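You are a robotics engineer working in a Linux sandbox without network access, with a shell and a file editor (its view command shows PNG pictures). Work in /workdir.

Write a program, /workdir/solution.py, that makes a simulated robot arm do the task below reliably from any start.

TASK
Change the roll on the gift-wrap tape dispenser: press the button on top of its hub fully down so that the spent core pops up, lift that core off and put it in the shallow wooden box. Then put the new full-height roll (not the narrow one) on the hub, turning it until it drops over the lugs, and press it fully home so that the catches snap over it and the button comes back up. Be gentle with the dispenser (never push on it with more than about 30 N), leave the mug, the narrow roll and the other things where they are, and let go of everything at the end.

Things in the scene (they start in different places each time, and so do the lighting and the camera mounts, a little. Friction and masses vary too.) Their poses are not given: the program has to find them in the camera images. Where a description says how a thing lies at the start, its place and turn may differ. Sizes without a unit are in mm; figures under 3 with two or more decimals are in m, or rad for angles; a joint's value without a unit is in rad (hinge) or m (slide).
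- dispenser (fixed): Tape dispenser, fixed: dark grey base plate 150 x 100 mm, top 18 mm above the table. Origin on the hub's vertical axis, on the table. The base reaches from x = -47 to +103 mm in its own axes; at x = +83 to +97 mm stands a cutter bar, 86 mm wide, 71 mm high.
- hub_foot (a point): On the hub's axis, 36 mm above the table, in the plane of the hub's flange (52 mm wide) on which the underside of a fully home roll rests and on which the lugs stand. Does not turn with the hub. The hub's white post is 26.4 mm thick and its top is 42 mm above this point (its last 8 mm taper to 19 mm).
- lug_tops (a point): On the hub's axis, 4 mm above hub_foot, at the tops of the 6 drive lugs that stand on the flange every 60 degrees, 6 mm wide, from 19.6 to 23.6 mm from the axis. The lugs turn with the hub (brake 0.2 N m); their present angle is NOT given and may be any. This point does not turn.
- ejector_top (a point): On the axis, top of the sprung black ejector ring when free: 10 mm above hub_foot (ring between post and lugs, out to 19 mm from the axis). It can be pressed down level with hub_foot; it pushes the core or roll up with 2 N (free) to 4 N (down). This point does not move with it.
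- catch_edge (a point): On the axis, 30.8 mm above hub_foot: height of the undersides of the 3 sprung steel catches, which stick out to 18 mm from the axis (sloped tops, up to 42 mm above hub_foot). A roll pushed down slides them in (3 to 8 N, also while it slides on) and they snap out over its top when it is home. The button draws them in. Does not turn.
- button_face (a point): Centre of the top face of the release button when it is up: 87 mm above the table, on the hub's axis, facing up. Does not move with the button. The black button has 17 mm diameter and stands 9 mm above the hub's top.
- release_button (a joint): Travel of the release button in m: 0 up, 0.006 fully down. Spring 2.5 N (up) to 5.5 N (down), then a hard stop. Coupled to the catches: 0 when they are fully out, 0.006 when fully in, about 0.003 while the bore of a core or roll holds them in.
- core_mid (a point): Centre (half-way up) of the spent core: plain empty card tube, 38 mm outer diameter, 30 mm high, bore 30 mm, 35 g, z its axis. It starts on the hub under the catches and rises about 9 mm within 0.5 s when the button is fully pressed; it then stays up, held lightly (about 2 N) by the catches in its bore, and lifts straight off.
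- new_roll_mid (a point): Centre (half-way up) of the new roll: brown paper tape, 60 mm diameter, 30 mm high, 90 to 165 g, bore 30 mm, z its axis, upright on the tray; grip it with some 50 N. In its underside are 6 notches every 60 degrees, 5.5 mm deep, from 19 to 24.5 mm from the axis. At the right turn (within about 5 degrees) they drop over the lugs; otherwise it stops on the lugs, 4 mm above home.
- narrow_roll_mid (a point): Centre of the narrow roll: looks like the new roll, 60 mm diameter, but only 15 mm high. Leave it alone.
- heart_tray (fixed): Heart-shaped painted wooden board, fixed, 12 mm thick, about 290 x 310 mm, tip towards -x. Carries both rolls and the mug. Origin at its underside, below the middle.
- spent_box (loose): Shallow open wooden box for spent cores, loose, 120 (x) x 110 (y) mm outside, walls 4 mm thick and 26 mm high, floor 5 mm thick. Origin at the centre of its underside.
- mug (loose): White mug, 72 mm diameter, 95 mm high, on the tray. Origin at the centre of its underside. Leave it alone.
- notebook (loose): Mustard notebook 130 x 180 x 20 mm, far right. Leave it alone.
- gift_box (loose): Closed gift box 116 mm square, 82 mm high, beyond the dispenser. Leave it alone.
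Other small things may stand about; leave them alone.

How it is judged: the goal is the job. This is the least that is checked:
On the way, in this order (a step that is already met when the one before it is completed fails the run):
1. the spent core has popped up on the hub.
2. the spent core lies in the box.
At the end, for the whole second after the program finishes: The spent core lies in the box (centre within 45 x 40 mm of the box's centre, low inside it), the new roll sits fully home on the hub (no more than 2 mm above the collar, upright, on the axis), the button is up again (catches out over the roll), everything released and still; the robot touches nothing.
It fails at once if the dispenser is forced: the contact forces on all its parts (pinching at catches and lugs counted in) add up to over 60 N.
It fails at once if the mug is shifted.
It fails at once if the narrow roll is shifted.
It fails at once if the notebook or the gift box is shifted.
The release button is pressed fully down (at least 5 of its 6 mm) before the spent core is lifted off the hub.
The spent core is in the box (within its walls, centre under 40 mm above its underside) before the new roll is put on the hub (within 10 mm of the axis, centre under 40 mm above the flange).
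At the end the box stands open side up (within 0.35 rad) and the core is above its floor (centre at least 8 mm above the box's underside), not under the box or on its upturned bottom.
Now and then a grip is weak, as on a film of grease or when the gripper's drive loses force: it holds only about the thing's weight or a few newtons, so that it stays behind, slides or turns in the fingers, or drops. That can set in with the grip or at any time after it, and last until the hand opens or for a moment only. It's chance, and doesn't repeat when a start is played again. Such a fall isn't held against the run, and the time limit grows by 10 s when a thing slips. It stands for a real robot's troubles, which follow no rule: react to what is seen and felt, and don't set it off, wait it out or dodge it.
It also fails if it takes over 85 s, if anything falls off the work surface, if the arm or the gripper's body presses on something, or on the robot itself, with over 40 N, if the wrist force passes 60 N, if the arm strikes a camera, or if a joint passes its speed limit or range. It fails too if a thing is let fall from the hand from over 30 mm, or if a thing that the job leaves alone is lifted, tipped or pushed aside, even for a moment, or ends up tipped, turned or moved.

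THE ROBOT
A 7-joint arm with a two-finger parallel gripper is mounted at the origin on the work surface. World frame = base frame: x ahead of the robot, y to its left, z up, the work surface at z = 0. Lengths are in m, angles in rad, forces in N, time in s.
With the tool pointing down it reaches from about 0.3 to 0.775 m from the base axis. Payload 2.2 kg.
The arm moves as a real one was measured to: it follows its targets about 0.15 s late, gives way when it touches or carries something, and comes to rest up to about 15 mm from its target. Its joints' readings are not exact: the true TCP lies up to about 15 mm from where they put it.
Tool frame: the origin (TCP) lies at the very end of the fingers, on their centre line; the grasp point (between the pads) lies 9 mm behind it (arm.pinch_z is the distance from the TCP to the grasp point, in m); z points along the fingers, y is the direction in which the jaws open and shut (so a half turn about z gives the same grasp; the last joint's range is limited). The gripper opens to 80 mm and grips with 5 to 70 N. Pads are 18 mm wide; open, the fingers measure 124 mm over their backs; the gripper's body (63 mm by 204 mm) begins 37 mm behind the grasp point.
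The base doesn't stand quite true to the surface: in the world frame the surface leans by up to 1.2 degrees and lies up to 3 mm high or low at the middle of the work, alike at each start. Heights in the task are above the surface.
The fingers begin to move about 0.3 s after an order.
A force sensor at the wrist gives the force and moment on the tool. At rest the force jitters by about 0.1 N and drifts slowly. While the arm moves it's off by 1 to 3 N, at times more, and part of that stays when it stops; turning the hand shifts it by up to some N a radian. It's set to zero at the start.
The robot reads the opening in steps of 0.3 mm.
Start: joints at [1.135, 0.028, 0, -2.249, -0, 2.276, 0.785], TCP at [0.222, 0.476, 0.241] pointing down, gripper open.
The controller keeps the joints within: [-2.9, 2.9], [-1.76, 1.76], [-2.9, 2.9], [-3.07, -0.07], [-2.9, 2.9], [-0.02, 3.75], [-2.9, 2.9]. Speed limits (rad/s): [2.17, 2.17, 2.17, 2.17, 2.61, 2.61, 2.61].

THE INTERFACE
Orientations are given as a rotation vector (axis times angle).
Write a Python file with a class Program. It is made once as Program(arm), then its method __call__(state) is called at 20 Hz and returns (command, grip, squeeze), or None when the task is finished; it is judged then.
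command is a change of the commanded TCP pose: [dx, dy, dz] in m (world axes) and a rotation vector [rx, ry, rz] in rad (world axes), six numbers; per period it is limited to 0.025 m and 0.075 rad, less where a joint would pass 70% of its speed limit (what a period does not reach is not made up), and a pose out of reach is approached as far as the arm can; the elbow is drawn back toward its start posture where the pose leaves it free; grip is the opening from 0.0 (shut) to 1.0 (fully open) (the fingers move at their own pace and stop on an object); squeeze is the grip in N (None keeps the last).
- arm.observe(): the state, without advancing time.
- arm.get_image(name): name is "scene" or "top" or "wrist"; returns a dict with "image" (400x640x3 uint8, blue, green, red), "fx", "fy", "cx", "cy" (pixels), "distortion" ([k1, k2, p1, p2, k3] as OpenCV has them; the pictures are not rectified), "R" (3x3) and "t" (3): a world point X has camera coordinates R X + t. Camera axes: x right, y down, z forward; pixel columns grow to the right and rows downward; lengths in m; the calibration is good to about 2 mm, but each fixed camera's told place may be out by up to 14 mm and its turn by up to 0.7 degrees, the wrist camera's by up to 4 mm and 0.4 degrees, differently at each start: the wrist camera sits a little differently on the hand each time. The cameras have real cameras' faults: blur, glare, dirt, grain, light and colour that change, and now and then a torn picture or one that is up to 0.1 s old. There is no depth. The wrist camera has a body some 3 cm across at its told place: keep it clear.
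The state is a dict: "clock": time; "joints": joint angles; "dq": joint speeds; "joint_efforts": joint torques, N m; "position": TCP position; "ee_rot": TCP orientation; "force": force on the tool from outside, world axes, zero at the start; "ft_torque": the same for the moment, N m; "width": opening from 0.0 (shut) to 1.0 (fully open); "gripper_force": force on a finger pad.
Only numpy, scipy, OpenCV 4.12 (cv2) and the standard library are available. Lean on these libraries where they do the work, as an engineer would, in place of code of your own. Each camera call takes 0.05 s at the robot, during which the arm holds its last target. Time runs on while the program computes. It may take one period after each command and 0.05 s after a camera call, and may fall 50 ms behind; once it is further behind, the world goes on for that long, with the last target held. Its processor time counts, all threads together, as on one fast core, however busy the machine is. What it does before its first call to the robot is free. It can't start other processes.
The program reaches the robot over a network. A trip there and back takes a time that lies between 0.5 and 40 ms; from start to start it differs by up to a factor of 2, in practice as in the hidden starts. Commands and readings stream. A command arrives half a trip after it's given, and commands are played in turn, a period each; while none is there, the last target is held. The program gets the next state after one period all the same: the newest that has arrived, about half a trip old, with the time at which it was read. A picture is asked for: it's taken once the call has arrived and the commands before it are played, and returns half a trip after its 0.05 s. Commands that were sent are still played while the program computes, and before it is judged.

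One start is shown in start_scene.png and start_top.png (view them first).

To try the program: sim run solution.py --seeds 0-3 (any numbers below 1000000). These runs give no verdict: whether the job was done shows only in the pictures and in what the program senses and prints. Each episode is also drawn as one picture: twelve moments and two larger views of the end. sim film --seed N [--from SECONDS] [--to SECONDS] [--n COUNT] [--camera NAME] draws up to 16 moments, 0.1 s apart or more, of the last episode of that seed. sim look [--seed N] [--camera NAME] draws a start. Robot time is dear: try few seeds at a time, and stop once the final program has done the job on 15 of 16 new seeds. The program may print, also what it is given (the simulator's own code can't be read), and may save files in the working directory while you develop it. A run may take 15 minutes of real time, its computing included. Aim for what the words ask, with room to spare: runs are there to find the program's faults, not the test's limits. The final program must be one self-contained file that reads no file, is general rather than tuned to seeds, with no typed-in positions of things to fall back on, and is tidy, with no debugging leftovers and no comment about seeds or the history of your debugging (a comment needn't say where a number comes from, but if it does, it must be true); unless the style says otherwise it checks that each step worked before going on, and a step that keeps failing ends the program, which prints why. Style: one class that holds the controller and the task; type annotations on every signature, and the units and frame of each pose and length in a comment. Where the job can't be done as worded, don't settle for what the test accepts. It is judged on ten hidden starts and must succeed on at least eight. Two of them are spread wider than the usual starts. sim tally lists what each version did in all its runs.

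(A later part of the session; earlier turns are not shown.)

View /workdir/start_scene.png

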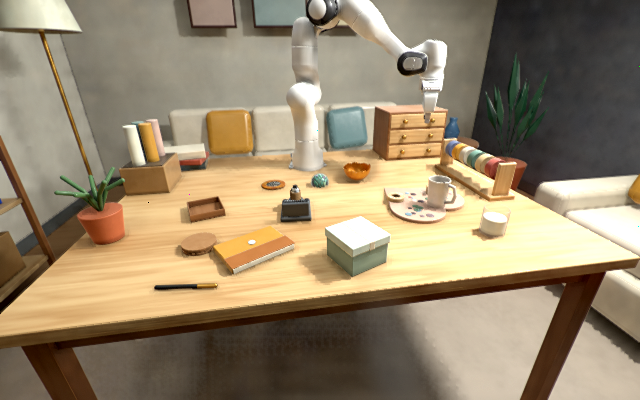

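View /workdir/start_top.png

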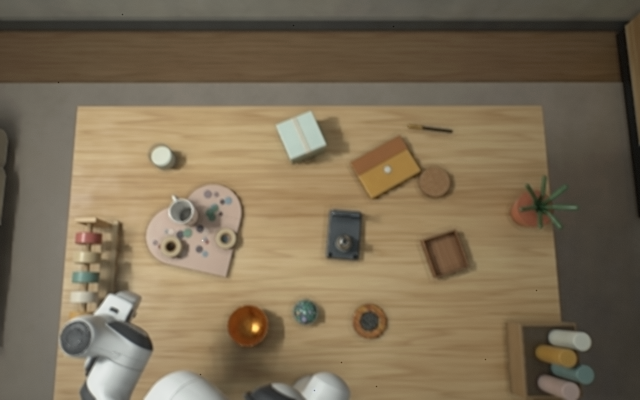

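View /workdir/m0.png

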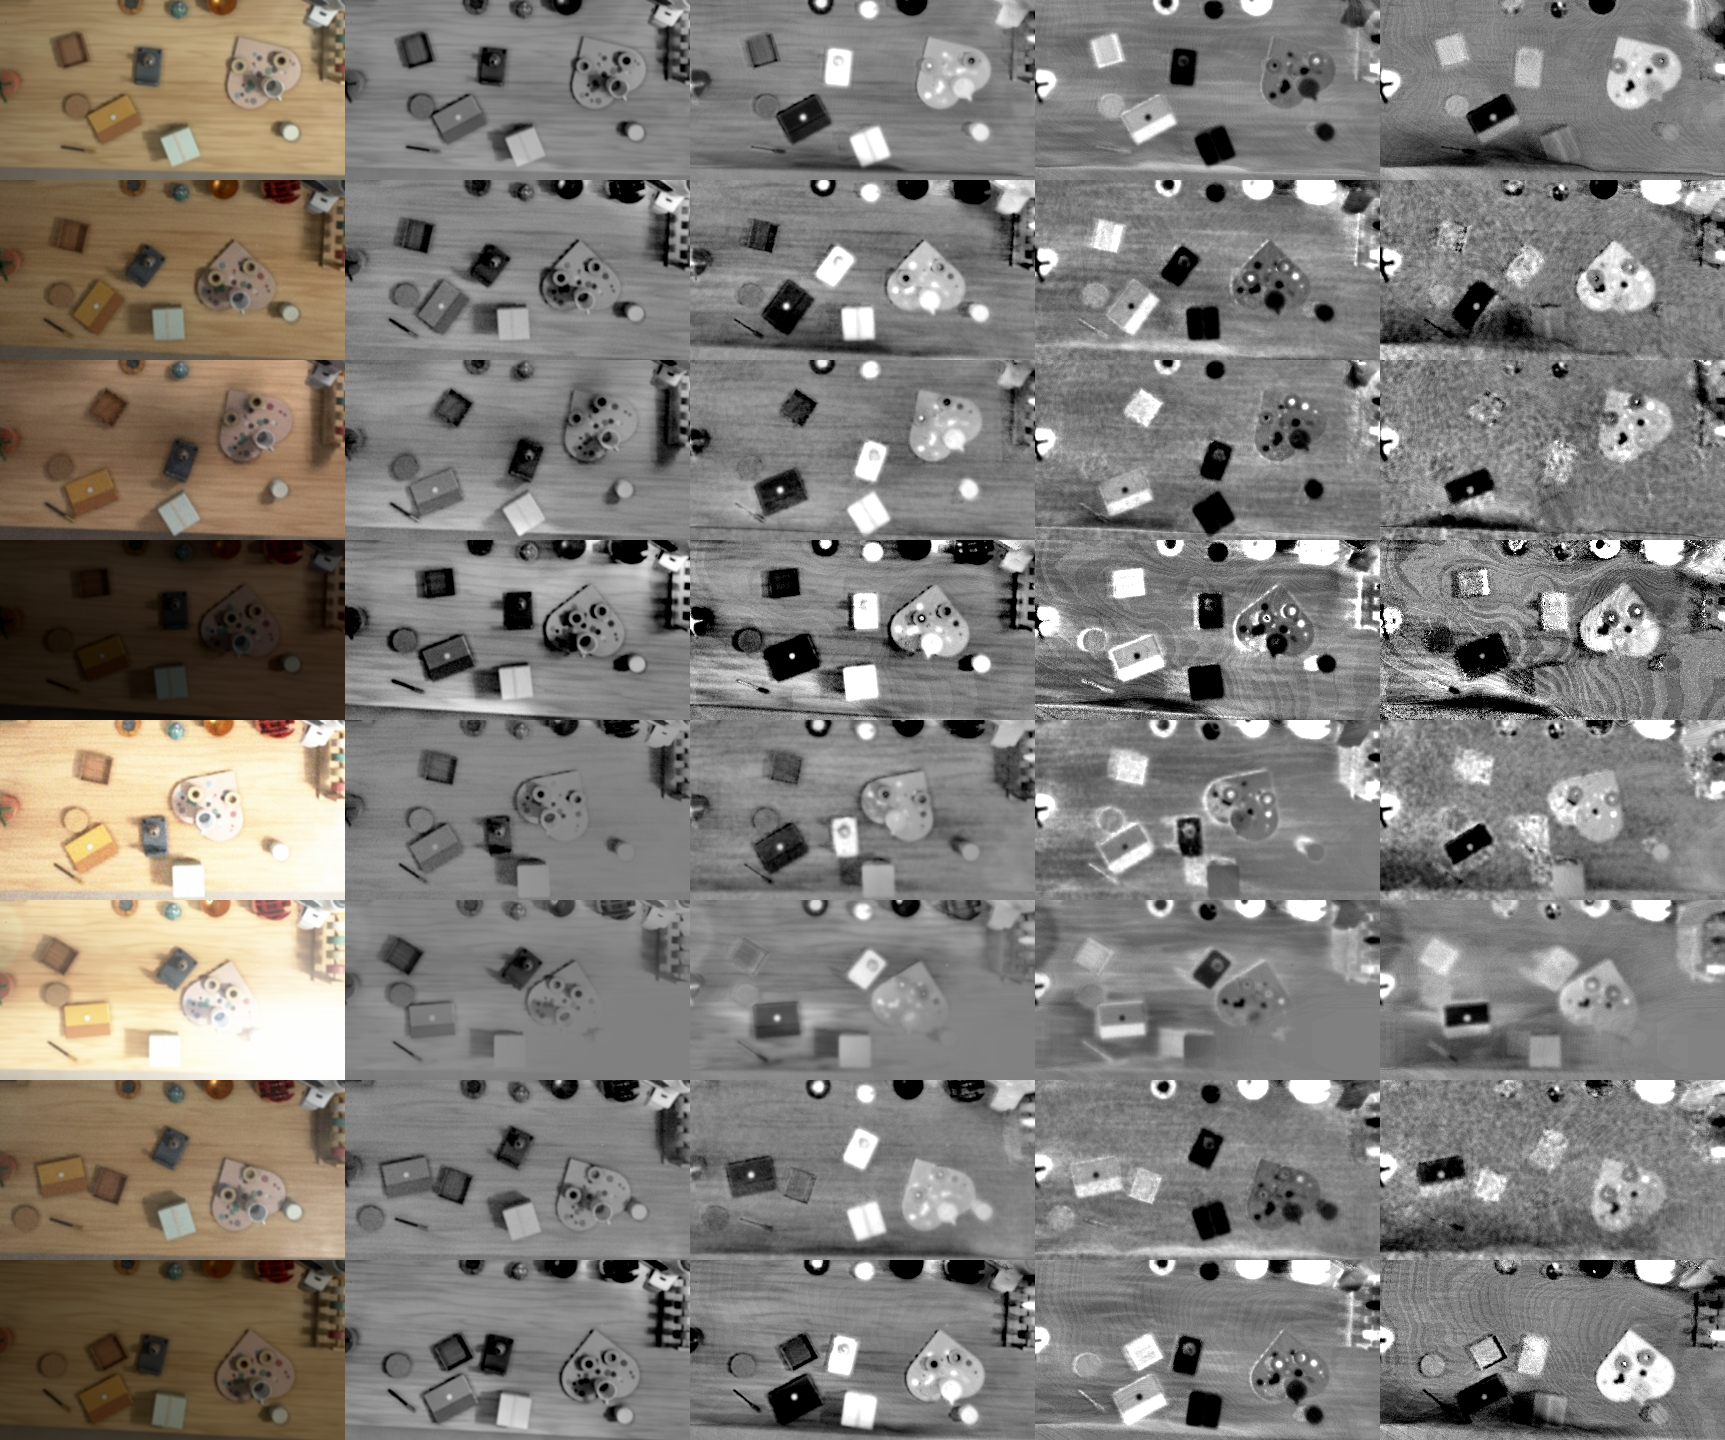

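```bash
cd /workdir; cat > coarse.py <<'E'
import cv2,numpy as np
def project(c,P):
    P=np.asarray(P,float); X=P@c['R'].T+c['t']; x=X[...,:2]/X[...,2:]
    r2=(x**2).sum(-1,keepdims=True); k=c['distortion']
    return x*(1+k[0]*r2+k[1]*r2**2)*[c['fx'],c['fy']]+[c['cx'],c['cy']]
res=.005
xs=np.arange(.2,.92,res); ys=np.arange(-.66,.72,res)
G=np.stack(np.meshgrid(xs,ys,[.015],indexing='ij'),-1)[:,:,0]
def rect(f,a,b,yaws,mask):
    g=np.arange(-24,25)*res; X,Y=np.meshgrid(g,g,indexing='ij'); best=(-9,)
    for w in yaws:
        u=X*np.cos(w)+Y*np.sin(w); v=-X*np.sin(w)+Y*np.cos(w)
        d=np.maximum(abs(u)-a/2,abs(v)-b/2)
        i=(d<0)*1.; o=((d>0)&(d<.02))*1.
        r=cv2.filter2D(f,-1,(i/i.sum()-o/o.sum()).astype(np.float32))*mask
        k=np.unravel_index(r.argmax(),r.shape)
        if r[k]>best[0]: best=(r[k],G[k][:2],w,r)
    r=best[3].copy(); r[np.linalg.norm(G[...,:2]-best[1],axis=-1)<.1]=0
    return best[:3]+(r.max()/best[0],)
def coarse(cam,im):
    uv=project(cam,G).astype(np.float32)
    m=cv2.remap(cv2.GaussianBlur(im,(0,0),.8),uv,None,cv2.INTER_LINEAR)
    bg=cv2.medianBlur(m,81)
    L=(np.log(m+4.)-np.log(bg+4.)).astype(np.float32)
    lum=L.mean(2); blue=L[...,0]-L[...,2]; red=L[...,2]-L[...,1]; mag=L[...,0]+L[...,2]-2*L[...,1]
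    rr=np.hypot(G[...,0],G[...,1]); mask=(rr>.3)&(rr<.82)&(G[...,0]>.3)&(abs(G[...,1])<.56)
    sat=lambda a,s:np.clip(a/s,0,1)
    d=rect(np.sqrt(sat(-lum,.6)*sat(blue,.4)),.15,.1,np.radians(np.arange(-90,90,10)),mask)
    b=rect(np.sqrt(sat(-lum,.5)*sat(red,.12))*(1-sat(-mag,.1)),.12,.115,np.radians(np.arange(-45,45,10)),mask)
    f=np.sqrt(sat(blue,.2)*sat(mag,.08))*(1-sat(-lum-.3,.3))
    t=rect(f,.24,.24,[0,np.pi/4],mask) if 0 else None
    r=cv2.filter2D(f,-1,cv2.getStructuringElement(cv2.MORPH_ELLIPSE,(55,55)).astype(np.float32))*mask
    k=np.unravel_index(r.argmax(),r.shape)
    return d,b,(r[k]/2376,G[k][:2]),m
if __name__=='__main__':
    import pickle,time
    cam=pickle.load(open('data/p0_0_1206.pkl','rb'))['top'];out=[]
    for s in range(28):
        t0=time.process_time();d,b,t,m=coarse(cam,cv2.imread(f'data/top_{s}.png'))
        print(s,*[np.round(np.hstack(a),2) for a in (d,b,t)],round(time.process_time()-t0,2))
        for a,c in ((d,(0,255,0)),(b,(255,0,0)),(t,(0,0,255))):
            cv2.circle(m,(int((a[1][1]-ys[0])/res),int((a[1][0]-xs[0])/res)),3,c,-1)
        out.append(m)
    cv2.imwrite('m0.png',np.vstack([np.hstack(out[i*4:i*4+4]) for i in range(7)]))
E
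python3 coarse.py
```

View /workdir/m0.png

```text
0 [ 0.78  0.47 -0.07  0.    0.29] [ 0.73  0.4  -0.37  0.26  0.46] [0.67 0.5  0.39] 0.28
1 [0.79 0.47 0.11 0.17 0.4 ] [ 0.68  0.48 -0.22 -0.79  0.43] [0.58 0.64 0.33] 0.27
2 [ 0.79  0.55 -0.08 -0.7   0.33] [ 0.65  0.43 -0.37 -0.26  0.32] [0.66 0.61 0.3 ] 0.29
3 [ 0.79  0.58 -0.08 -0.17  0.26] [ 0.51  0.56 -0.4   0.26  0.67] [0.51 0.59 0.25] 0.27
4 [ 0.75  0.52 -0.12 -0.7   0.33] [ 0.59  0.41 -0.33 -0.44  0.45] [0.65 0.64 0.17] 0.21
5 [ 0.73  0.52  0.07 -0.35  0.3 ] [ 0.61  0.51 -0.36  0.26  0.39] [0.51 0.51 0.41] 0.21
6 [ 0.79  0.6   0.06 -0.35  0.4 ] [ 0.67  0.39 -0.23 -0.61  0.34] [0.55 0.46 0.36] 0.22
7 [ 0.8   0.57  0.04 -0.52  0.28] [ 0.66  0.48 -0.28 -0.61  0.37] [0.6  0.67 0.24] 0.22
8 [0.92 0.48 0.04 0.   0.29] [ 0.69  0.37 -0.28  0.09  0.6 ] [0.5  0.54 0.32] 0.23
9 [ 0.71  0.67 -0.04  0.    0.24] [ 0.58  0.39 -0.27 -0.26  0.83] [0.51 0.55 0.19] 0.23
10 [ 0.75  0.57 -0.06 -0.52  0.28] [ 0.64  0.42 -0.25  0.61  0.32] [0.66 0.54 0.39] 0.23
11 [ 0.73  0.48  0.05 -0.7   0.18] [ 0.49  0.43 -0.42 -0.61  0.41] [0.39 0.6  0.21] 0.23
12 [ 0.74  0.57  0.11 -0.52  0.23] [ 0.6   0.53 -0.22  0.26  0.33] [0.64 0.62 0.41] 0.3
13 [ 0.73  0.47  0.02 -0.52  0.27] [ 0.6   0.62 -0.22 -0.26  0.36] [0.59 0.66 0.32] 0.26
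14 [ 0.71  0.61 -0.07  0.    0.34] [ 0.67  0.47 -0.24 -0.26  0.28] [0.61 0.68 0.26] 0.31
15 [ 0.71  0.45  0.01 -0.7   0.21] [ 0.63  0.38 -0.24 -0.61  0.33] [0.68 0.6  0.26] 0.3
16 [ 0.62  0.52  0.01 -0.35  0.42] [ 0.62  0.48 -0.38 -0.26  0.37] [0.69 0.57 0.25] 0.27
17 [ 0.73  0.44 -0.11 -0.35  0.31] [ 0.47  0.54 -0.31  0.44  0.43] [0.61 0.56 0.28] 0.34
18 [ 0.72  0.51  0.02 -0.7   0.23] [ 0.58  0.36 -0.36  0.09  0.53] [0.67 0.54 0.39] 0.3
19 [ 0.76  0.51 -0.1  -0.7   0.34] [ 0.64  0.37 -0.22 -0.44  0.22] [0.64 0.45 0.2 ] 0.29
20 [ 0.7   0.56 -0.11 -0.17  0.33] [ 0.66  0.37 -0.33  0.61  0.24] [0.48 0.54 0.28] 0.27
21 [ 0.75  0.59  0.01 -0.52  0.26] [ 0.64  0.33 -0.23 -0.26  0.35] [0.58 0.66 0.27] 0.24
22 [ 0.69  0.57 -0.    0.    0.26] [ 0.65  0.49 -0.29 -0.09  0.3 ] [0.45 0.59 0.33] 0.24
23 [ 0.76  0.56  0.06 -0.7   0.3 ] [ 0.61  0.49 -0.3  -0.79  0.41] [0.69 0.73 0.23] 0.27
24 [ 0.78  0.58 -0.05 -0.17  0.35] [ 0.64  0.58 -0.24  0.44  0.32] [0.65 0.65 0.36] 0.31
25 [ 0.78  0.51  0.02 -0.35  0.29] [ 0.57  0.6  -0.3   0.26  0.38] [0.43 0.59 0.33] 0.27
26 [0.84 0.48 0.02 0.   0.33] [ 0.68  0.37 -0.22 -0.26  0.29] [0.64 0.59 0.29] 0.32
27 [ 0.74  0.65  0.05 -0.35  0.33] [ 0.69  0.39 -0.3   0.09  0.35] [0.64 0.58 0.39] 0.37
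```

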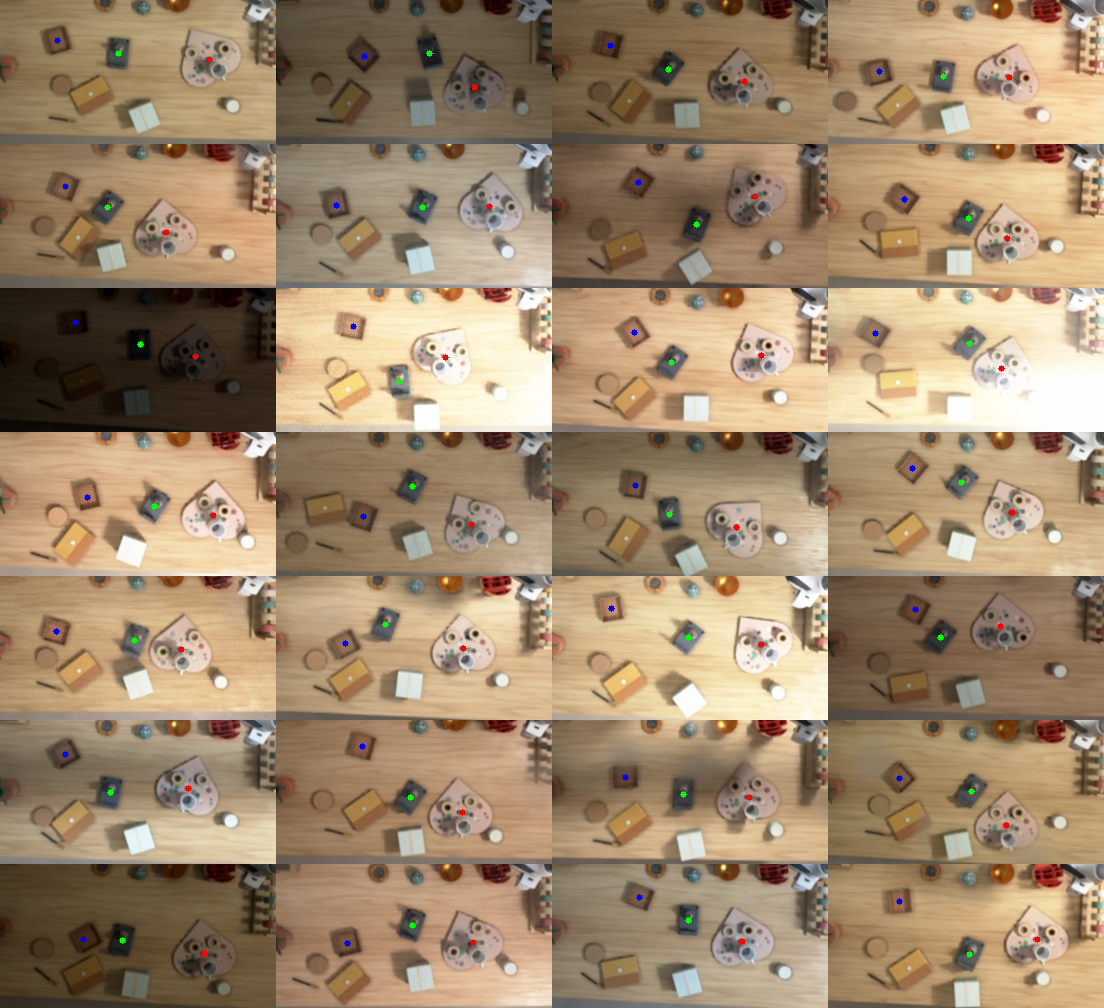

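```bash
cd /workdir; (sed '/^if __name__/,$d' coarse.py; cat <<'E'
import pickle,os
from scipy.spatial.transform import Rotation as Rot
def down(w): return Rot.from_matrix([[np.cos(w),np.sin(w),0],[np.sin(w),-np.cos(w),0],[0,0,-1]])
class Program:
    def __init__(s,arm): s.arm=arm; s.g=s.run(); s.log=[]; s.ims=[]; s.grip=1.
    def __call__(s,st):
        s.st=st
        try: c=next(s.g)
        except StopIteration:
            pickle.dump((s.log,s.ims),open('data/p1_%d.pkl'%os.getpid(),'wb')); print(os.getpid()); return None
        s.log.append((st,s.p.copy(),s.R.as_rotvec())); return c,s.grip,30.
    def go(s,p,w,T):
        p0,R0=s.p.copy(),s.R; rv=(down(w)*R0.inv()).as_rotvec(); n=int(T*20)
        for i in range(1,n+1):
            u=i/n; u=u*u*(3-2*u); P=p0+(np.array(p)-p0)*u; R=Rot.from_rotvec(rv*u)*R0
            c=np.r_[P-s.p,(R*s.R.inv()).as_rotvec()]; s.p,s.R=P,R; yield c
    def wait(s,T):
        for i in range(int(T*20)): yield np.zeros(6)
    def snap(s,n):
        yield from s.wait(.7)
        s.ims.append((n,s.arm.get_image('wrist'),s.st))
        print(n,s.st['clock'],np.round((s.st['position']-s.p)*1e3,1),np.round((Rot.from_rotvec(s.st['ee_rot'])*s.R.inv()).as_rotvec(),3),np.round(s.st['force'],1))
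    def run(s):
        s.p=s.st['position'].copy(); s.R=Rot.from_rotvec(s.st['ee_rot'])
        c=s.arm.get_image('top'); s.ims.append(('top',c,s.st)); d,b,t,_=coarse(c,c['image']); print(d,b,t)
        w=np.arctan2(t[1][1],t[1][0])
        yield from s.go([*t[1],.22],w,1.8); yield from s.snap('tray')
        yield from s.go([*t[1],.14],w,.8); yield from s.snap('tray')
        h=d[1]-.028*np.array([np.cos(d[2]),np.sin(d[2])])
        yield from s.go([*h,.2],0,1.8); yield from s.snap('hub')
        yield from s.go([*h,.125],0,1); yield from s.snap('hub')
        s.grip=0.; yield from s.wait(1); yield from s.snap('hubshut')
        for ax in range(3):
            for sg in (1,-1):
                for i in range(24):
                    c=np.zeros(6); c[ax]=sg*.0005; s.p=s.p+c[:3]; yield c
                yield from s.wait(.3)
        s.grip=1.
        yield from s.go([*h,.13],1.57,2); yield from s.snap('hub')
        yield from s.go([*h,.13],3.0,2); yield from s.snap('hub')
        yield from s.go([*h,.17],0.5,3)
        yield from s.go([*b[1],.16],-.5,1.8); yield from s.snap('box')
E
) > probe1.py; time sim run probe1.py --seeds 8-9
```

```text
seed 8: ran (31.69 s)
  peaks (forces smoothed over 0.04 s; joint_speed as a share of its limit): {'wrist_N': 1.38, 'joint_speed': 0.48}
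  printed:
    (np.float32(0.90704125), array([ 0.49 , -0.005]), np.float64(0.0), np.float32(0.28876603)) (np.float32(0.6781414), array([ 0.39 , -0.335]), np.float64(0.08726646259971647), np.float32(0.585239)) (np.float32(0.49613747), array([0.54, 0.27]))
    tray 2.5583 [ 1.1 -0.5 -2. ] [ 0.002 -0.026  0.008] [ 0.   0.3 -0. ]
    tray 4.125 [-0.8 -0.7 -3. ] [-0.011  0.011  0.009] [-0.1  0.3 -0. ]
    hub 6.6917 [ 3.5  0.5 -2.1] [0.008 0.005 0.017] [-0.1  0.5 -0.1]
    hub 8.45 [-2.  -1.2 -0.8] [-0.01   0.016  0.012] [-0.3  0.5  0.2]
    hubshut 10.2167 [-2.  -0.7 -1. ] [-0.005  0.016  0.011] [-0.2  0.5  0.1]
    hub 21.9833 [-1.   1.2 -3.8] [ 0.008  0.01  -0.019] [ 0.1 -0.1  0. ]
    hub 24.75 [-1.   1.6 -3.7] [ 0.008  0.01  -0.02 ] [ 0.7  0.3 -0. ]
    box 30.3167 [-0.9 -1.4 -1.1] [-0.02  -0.014  0.024] [-0.3  0.6  0.1]
    3178
seed 9: ran (31.71 s)
  peaks (forces smoothed over 0.04 s; joint_speed as a share of its limit): {'wrist_N': 1.66, 'joint_speed': 0.45}
  printed:
    (np.float32(0.71500754), array([ 0.695, -0.065]), np.float64(0.0), np.float32(0.2456055)) (np.float32(0.57143396), array([ 0.415, -0.295]), np.float64(-0.2617993877991494), np.float32(0.6596976)) (np.float32(0.51225865), array([0.575, 0.165]))
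    tray 2.5583 [ 1.4 -0.5 -2.5] [-0.001 -0.025  0.01 ] [-0.3 -0.2 -0.1]
    tray 4.125 [-1.  -0.5 -3.2] [-0.006  0.014  0.011] [-0.1 -0.1 -0.2]
    hub 6.6917 [ 0.1  0.3 -1.2] [-0.004 -0.024 -0.008] [-0.2 -0.3 -0.2]
    hub 8.4667 [-2.2  0.7 -1.5] [0.005 0.013 0.002] [-0.4 -0.3 -0.1]
    hubshut 10.2333 [-2.1  0.6 -1.9] [0.007 0.013 0.012] [-0.3 -0.3 -0.1]
    hub 22.0 [ 1.8 -0.6 -0.4] [ 0.004 -0.002 -0.013] [-0.2 -0.1  0.1]
    hub 24.7667 [ 1.6 -0.6 -2. ] [-0.002 -0.001 -0.012] [-0.3  0.2  0. ]
    box 30.3333 [ 1.6 -1.5 -3.4] [0.017 0.013 0.015] [-0.3 -0.3 -0.1]
    3179
seed 8 drawn, picture: /workdir/pics/film_4_8.png
seed 9 drawn, picture: /workdir/pics/film_4_9.png
2 run

real	1m56.841s
user	0m0.077s
sys	0m0.008s
```

```bash
cd /workdir; cat > show.py <<'E'
import pickle,sys,cv2,numpy as np
for k,f in enumerate(sys.argv[1:]):
    log,ims=pickle.load(open(f,'rb'))
    a=[i[1]['image'] for i in ims]
    while len(a)%3:a.append(a[0]*0)
    cv2.imwrite(f'm{k}.png',np.vstack([np.hstack(a[i:i+3]) for i in range(0,len(a),3)]))
E
python3 show.py data/p1_*; python3 -c "
import pickle,numpy as np
from scipy.spatial.transform import Rotation as Rot
log,ims=pickle.load(open('data/p1_3178.pkl','rb'))
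p0=None
for st,p,r in log[::3]:
  if 10<st['clock']<19.6:
    if p0 is None:p0=p
    print(round(st['clock'],2),np.round((p-p0)*1e3,1),np.round((st['position']-p0)*1e3,1),np.round((Rot.from_rotvec(st['ee_rot'])*Rot.from_rotvec(r).inv()).as_rotvec(),3),np.round(st['force'],1))
for n,c,st in ims[1:]:
  R=Rot.from_rotvec(st['ee_rot']).as_matrix(); print(np.round(R.T@(-c['R'].T@c['t']-st['position'])*1e3,1),Rot.from_matrix(c['R']@R).as_rotvec())
"
```

View /workdir/m0.png

View /workdir/m1.png

```text
10.07 [0. 0. 0.] [-2.  -0.7 -1. ] [-0.005  0.016  0.011] [-0.2  0.6  0.2]
10.22 [0.5 0.  0. ] [-2.  -0.7 -1. ] [-0.005  0.016  0.011] [-0.2  0.5  0.1]
10.43 [2. 0. 0.] [-2.  -0.7 -1. ] [-0.005  0.016  0.011] [-0.2  0.6  0.3]
10.58 [3.5 0.  0. ] [-1.7 -0.6 -0.9] [-0.004  0.015  0.011] [-0.2  0.6  0.1]
10.73 [5. 0. 0.] [-1.  -0.6 -0.4] [-0.004  0.013  0.011] [-0.2  0.5  0.1]
10.88 [6.5 0.  0. ] [ 0.3 -0.5  0.5] [-0.004  0.01   0.011] [-0.2  0.6 -0.2]
11.03 [8. 0. 0.] [ 1.5 -0.5  1.3] [-0.004  0.008  0.011] [-0.2  0.6 -0. ]
11.18 [9.5 0.  0. ] [ 2.7 -0.5  1.8] [-0.004  0.006  0.011] [-0.3  0.6  0. ]
11.33 [11.  0.  0.] [ 4.2 -0.5  1.8] [-0.003  0.005  0.011] [-0.3  0.4  0.1]
11.48 [12.  0.  0.] [ 5.9 -0.5  1.6] [-0.003  0.004  0.011] [-0.1  0.4 -0.2]
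11.63 [12.  0.  0.] [ 7.5 -0.5  1.5] [-0.003  0.003  0.011] [ 0.   0.6 -0.1]
11.78 [11.5  0.   0. ] [ 8.1 -0.5  1.2] [-0.003  0.004  0.011] [-0.1  0.5  0.1]
11.93 [10.  0.  0.] [ 8.  -0.4  1.1] [-0.003  0.004  0.011] [-0.2  0.5 -0.1]
12.08 [8.5 0.  0. ] [ 8.  -0.4  1.1] [-0.003  0.004  0.011] [-0.1  0.5 -0. ]
12.23 [7. 0. 0.] [ 8.  -0.4  1.1] [-0.003  0.004  0.011] [-0.2  0.5 -0. ]
12.38 [5.5 0.  0. ] [ 8.  -0.4  1.1] [-0.003  0.004  0.011] [0.  0.3 0.1]
12.53 [4. 0. 0.] [ 7.1 -0.4  0.4] [-0.002  0.006  0.011] [-0.1  0.5 -0.1]
12.68 [2.5 0.  0. ] [ 5.8 -0.4 -0.4] [-0.002  0.008  0.011] [-0.3  0.6 -0.1]
12.83 [1. 0. 0.] [ 4.6 -0.4 -1.2] [-0.002  0.01   0.011] [-0.   0.6  0.1]
12.98 [0. 0. 0.] [ 3.5 -0.4 -2. ] [-0.002  0.013  0.011] [-0.2  0.6 -0.1]
13.13 [0. 0. 0.] [ 2.4 -0.4 -2.8] [-0.002  0.015  0.011] [-0.1  0.5 -0.2]
13.28 [0.  0.5 0. ] [ 2.1 -0.4 -2.9] [-0.002  0.015  0.011] [-0.1  0.7  0.1]
13.43 [0. 2. 0.] [ 2.1 -0.3 -2.9] [-0.002  0.015  0.011] [-0.1  0.5  0. ]
13.58 [0.  3.5 0. ] [ 2.1  0.8 -2.9] [-0.001  0.015  0.013] [-0.   0.6  0.1]
13.73 [0. 5. 0.] [ 2.1  2.4 -2.9] [-0.001  0.015  0.016] [-0.3  0.7 -0.1]
13.88 [0.  6.5 0. ] [ 2.1  3.7 -2.9] [-0.001  0.015  0.019] [-0.1  0.6  0.1]
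14.03 [0. 8. 0.] [ 2.1  5.  -2.9] [-0.     0.015  0.021] [-0.3  0.6  0. ]
14.18 [0.  9.5 0. ] [ 2.1  6.4 -2.9] [-0.     0.015  0.021] [-0.   0.5  0.1]
14.33 [ 0. 11.  0.] [ 2.1  7.8 -3. ] [0.    0.015 0.021] [0.  0.6 0.2]
14.48 [ 0. 12.  0.] [ 2.1  9.2 -2.9] [0.001 0.015 0.021] [ 0.   0.6 -0.1]
14.63 [ 0. 12.  0.] [ 2.1 10.4 -3. ] [0.001 0.015 0.021] [-0.   0.7 -0.1]
14.78 [ 0.  11.5  0. ] [ 2.1 10.8 -3. ] [0.001 0.015 0.021] [-0.   0.6 -0.1]
14.93 [ 0. 10.  0.] [ 2.1 10.8 -3. ] [0.001 0.015 0.021] [-0.1  0.6 -0. ]
15.08 [0.  8.5 0. ] [ 2.1 10.7 -3. ] [0.001 0.015 0.021] [-0.   0.5  0. ]
15.23 [0. 7. 0.] [ 2.1  9.9 -3. ] [0.001 0.015 0.019] [-0.2  0.6  0. ]
15.38 [0.  5.5 0. ] [ 2.1  8.4 -3. ] [0.001 0.015 0.015] [-0.1  0.8 -0.1]
15.53 [0. 4. 0.] [ 2.1  7.  -2.9] [0.001 0.015 0.013] [-0.1  0.9  0.1]
15.68 [0.  2.5 0. ] [ 2.1  5.7 -3. ] [0.001 0.015 0.01 ] [0.  0.9 0. ]
15.83 [0. 1. 0.] [ 2.1  4.4 -2.9] [0.001 0.015 0.007] [-0.1  0.5  0. ]
15.98 [0. 0. 0.] [ 2.1  3.1 -3. ] [0.001 0.015 0.004] [-0.1  0.5 -0.3]
16.13 [0. 0. 0.] [ 2.1  1.8 -3. ] [0.001 0.015 0.001] [-0.2  0.5 -0. ]
16.28 [0.  0.  0.5] [ 2.1  1.4 -3. ] [0.001 0.015 0.001] [-0.2  0.6  0. ]
16.43 [0. 0. 2.] [ 2.1  1.4 -3. ] [0.001 0.015 0.001] [-0.2  0.6 -0.1]
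16.58 [0.  0.  3.5] [ 2.3  1.4 -2.5] [0.001 0.014 0.001] [-0.3  0.4 -0. ]
16.73 [0. 0. 5.] [ 3.   1.4 -1.1] [0.001 0.011 0.001] [-0.   0.7  0.1]
16.88 [0.  0.  6.5] [3.7 1.4 0.6] [0.001 0.008 0.001] [ 0.   0.8 -0.1]
17.03 [0. 0. 8.] [4.3 1.4 2. ] [0.001 0.005 0.001] [-0.2  0.5  0.1]
17.18 [0.  0.  9.5] [4.7 1.4 3.3] [0.001 0.002 0.001] [-0.2  0.8  0.2]
17.33 [ 0.  0. 11.] [5.  1.4 4.7] [ 0.001 -0.001  0.001] [-0.2  0.7  0.1]
17.48 [ 0.  0. 12.] [5.4 1.4 6.2] [ 0.001 -0.004  0.001] [-0.2  0.4 -0.2]
17.63 [ 0.  0. 12.] [5.7 1.4 7.5] [ 0.001 -0.006  0.001] [-0.2  0.6  0.1]
17.78 [ 0.   0.  11.5] [5.6 1.4 8. ] [ 0.001 -0.007  0.   ] [-0.3  0.7 -0.1]
17.93 [ 0.  0. 10.] [5.4 1.4 7.9] [ 0.001 -0.007  0.   ] [-0.2  0.4 -0. ]
18.08 [0.  0.  8.5] [4.7 1.4 7.4] [ 0.001 -0.006  0.   ] [ 0.   0.6 -0. ]
18.23 [0. 0. 7.] [3.8 1.3 6.8] [ 0.001 -0.004  0.   ] [-0.   0.4  0. ]
18.38 [0.  0.  5.5] [2.9 1.3 6.2] [ 0.001 -0.002  0.   ] [0.  0.6 0. ]
18.53 [0. 0. 4.] [2.1 1.3 5.6] [ 0.001 -0.001  0.   ] [-0.2  0.5  0.1]
18.68 [0.  0.  2.5] [1.3 1.3 5.1] [0.001 0.001 0.   ] [ 0.1  0.6 -0. ]
18.83 [0. 0. 1.] [0.5 1.3 4.4] [0.001 0.003 0.   ] [-0.   0.7  0. ]
18.98 [0. 0. 0.] [-0.1  1.2  3.2] [ 0.001  0.005 -0.   ] [-0.2  0.6  0.3]
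19.13 [0. 0. 0.] [-0.8  1.2  1.7] [ 0.001  0.009 -0.   ] [-0.2  0.4  0.2]
19.28 [0. 0. 0.] [-1.1  1.2  1.1] [ 0.001  0.01  -0.003] [-0.2  0.7  0. ]
19.43 [0.  0.  0.1] [-1.1  1.2  1.1] [ 0.001  0.01  -0.044] [-0.2  0.5  0.2]
19.58 [0.  0.  0.4] [-1.   1.2  1.1] [ 0.001  0.01  -0.12 ] [-0.3  0.7 -0.1]
[ 83.5 -17.4 -91.2] [ 0.30492031  0.30472277 -1.54986622]
[ 83.5 -17.3 -91.2] [ 0.30495838  0.30466496 -1.54995303]
[ 83.5 -17.3 -91.2] [ 0.30521666  0.30441789 -1.54996481]
[ 83.5 -17.3 -91.2] [ 0.305122    0.3045206  -1.54995595]
[ 83.5 -17.3 -91.2] [ 0.30513185  0.30448654 -1.54996205]
[ 83.5 -17.3 -91.2] [ 0.3051939   0.30444571 -1.54993268]
[ 83.5 -17.3 -91.2] [ 0.30517182  0.30446425 -1.54992883]
[ 83.5 -17.3 -91.2] [ 0.30499886  0.3046192  -1.55002515]
```

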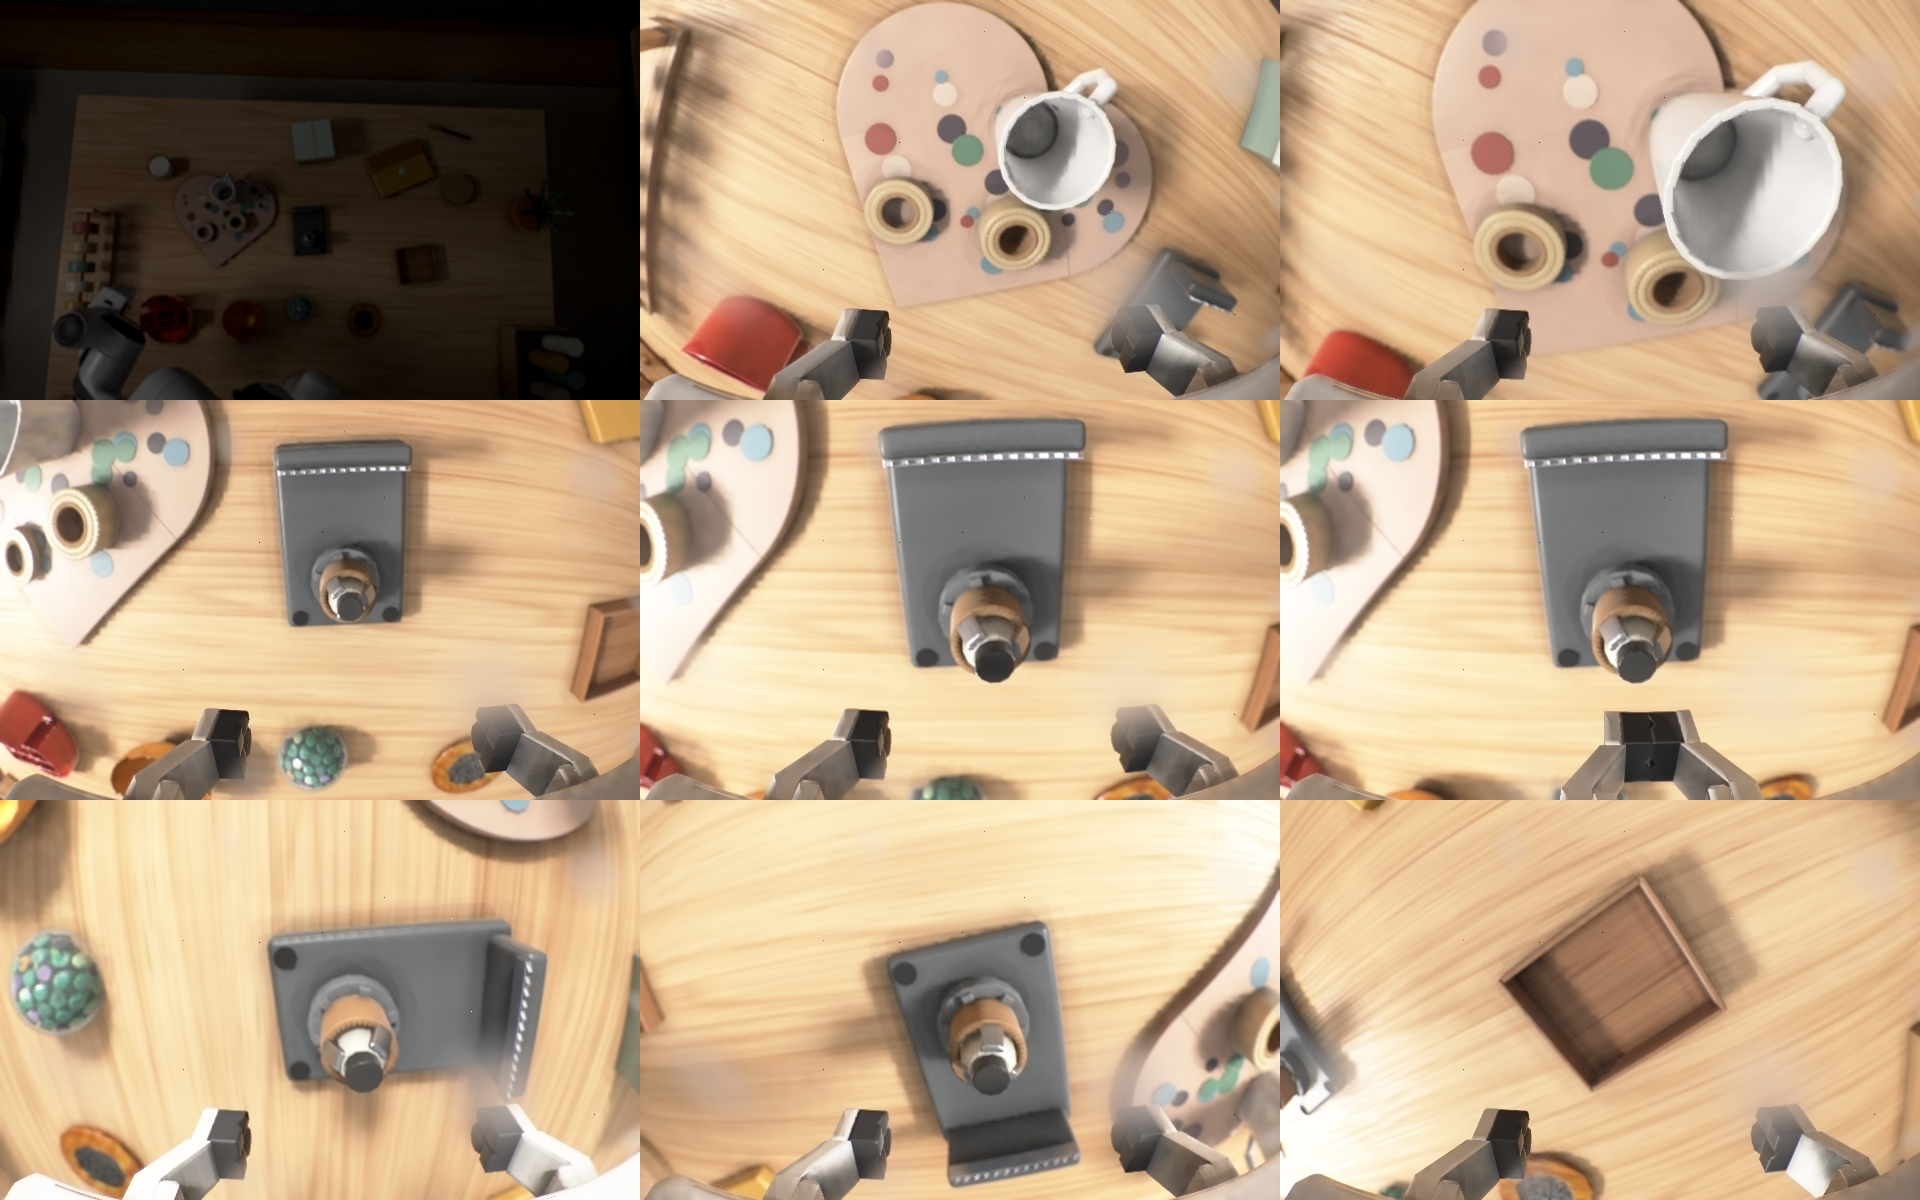

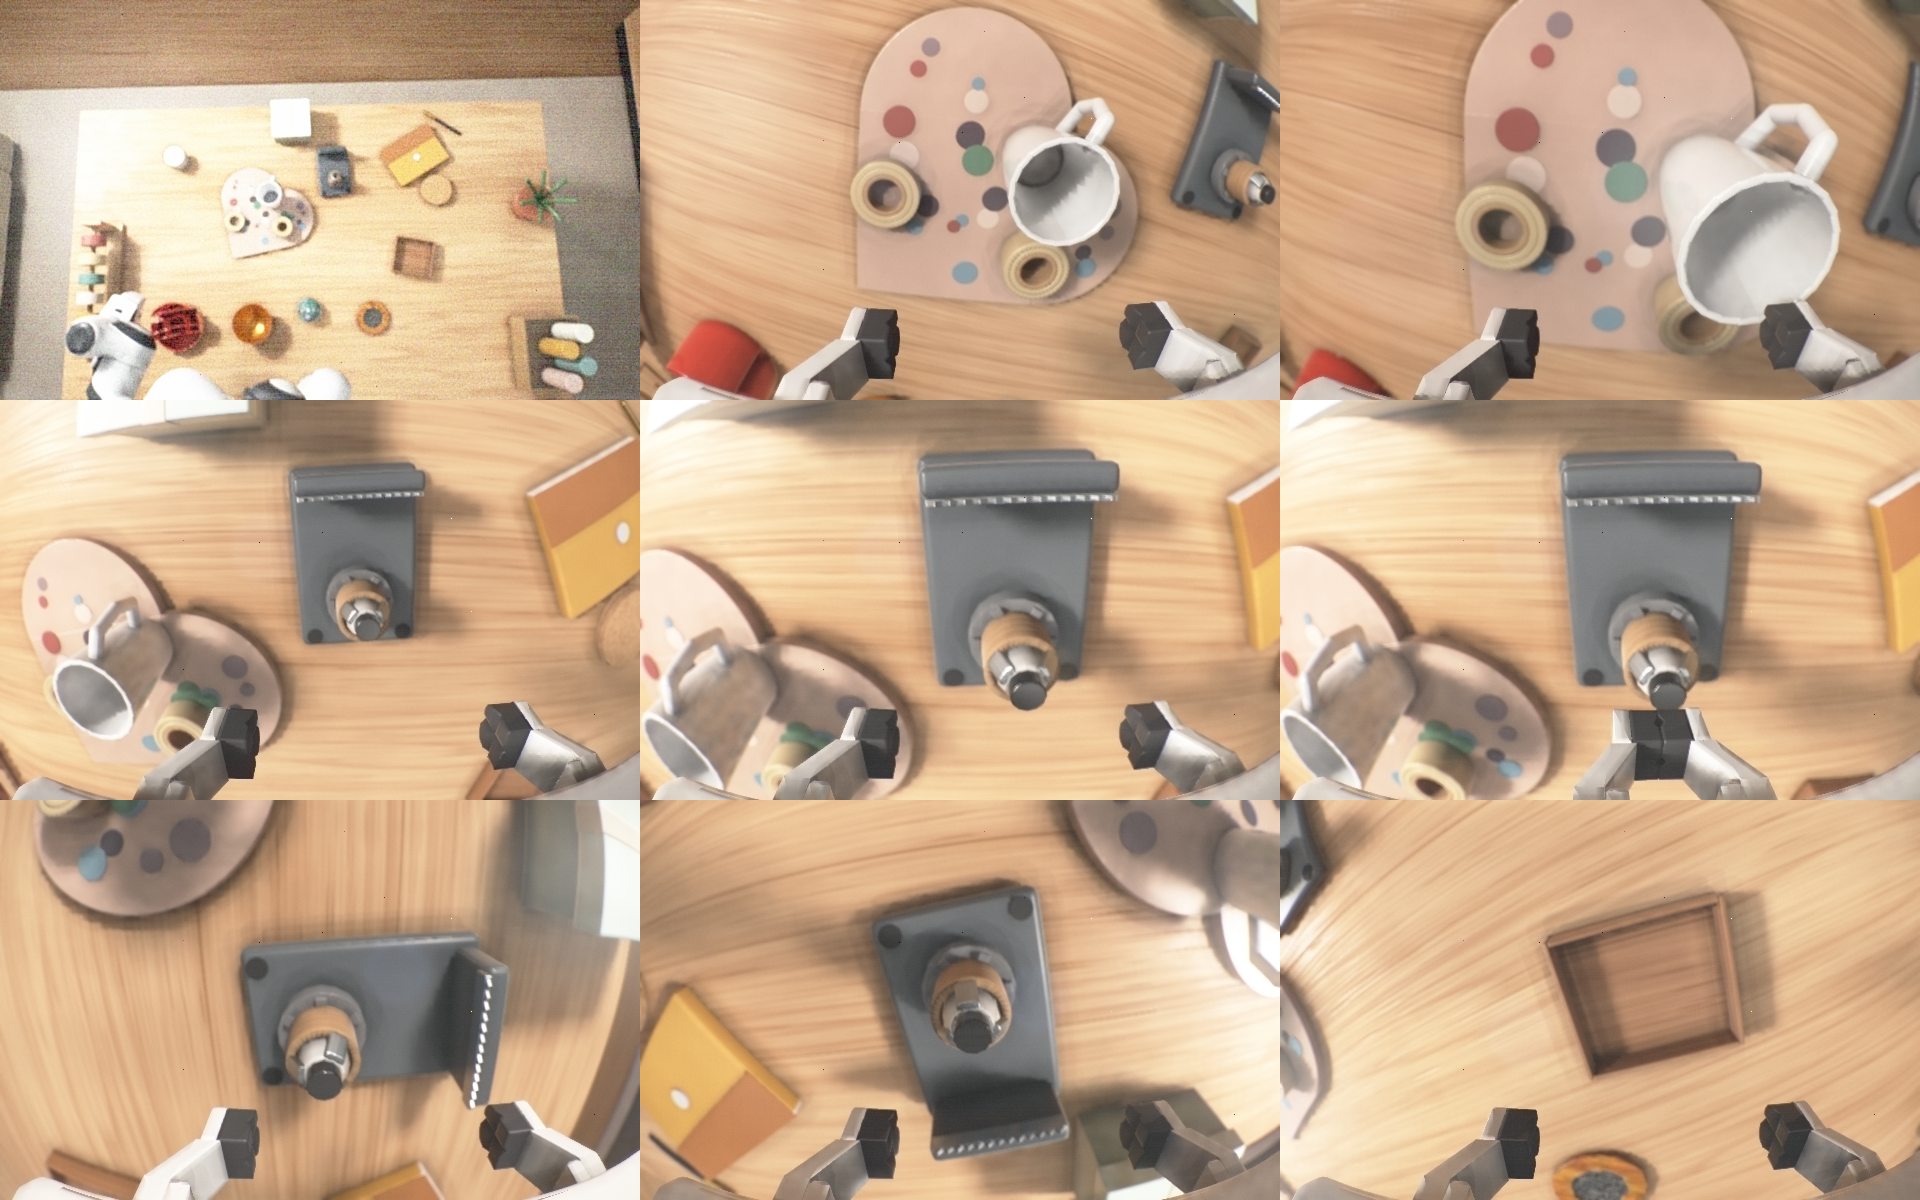

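```bash
cd /workdir; python3 -c "
import pickle,cv2,numpy as np
A=pickle.load(open('data/p1_3178.pkl','rb'))[1];B=pickle.load(open('data/p1_3179.pkl','rb'))[1]
def c(L,i,u,v,h=70): return cv2.resize(L[i][1]['image'][v-h:v+h,u-h:u+h],(480,480),interpolation=cv2.INTER_CUBIC)
a=[c(A,1,260,210),c(A,1,375,235),c(A,2,240,245),c(B,2,220,225),c(A,4,350,225),c(B,4,380,250),c(B,6,320,240),c(A,7,345,240),c(A,5,370,330),c(B,5,380,330),c(A,4,220,330),c(B,4,510,330)]
cv2.imwrite('m0.png',np.vstack([np.hstack(a[i:i+4]) for i in (0,4,8)]))"
```

View /workdir/m0.png

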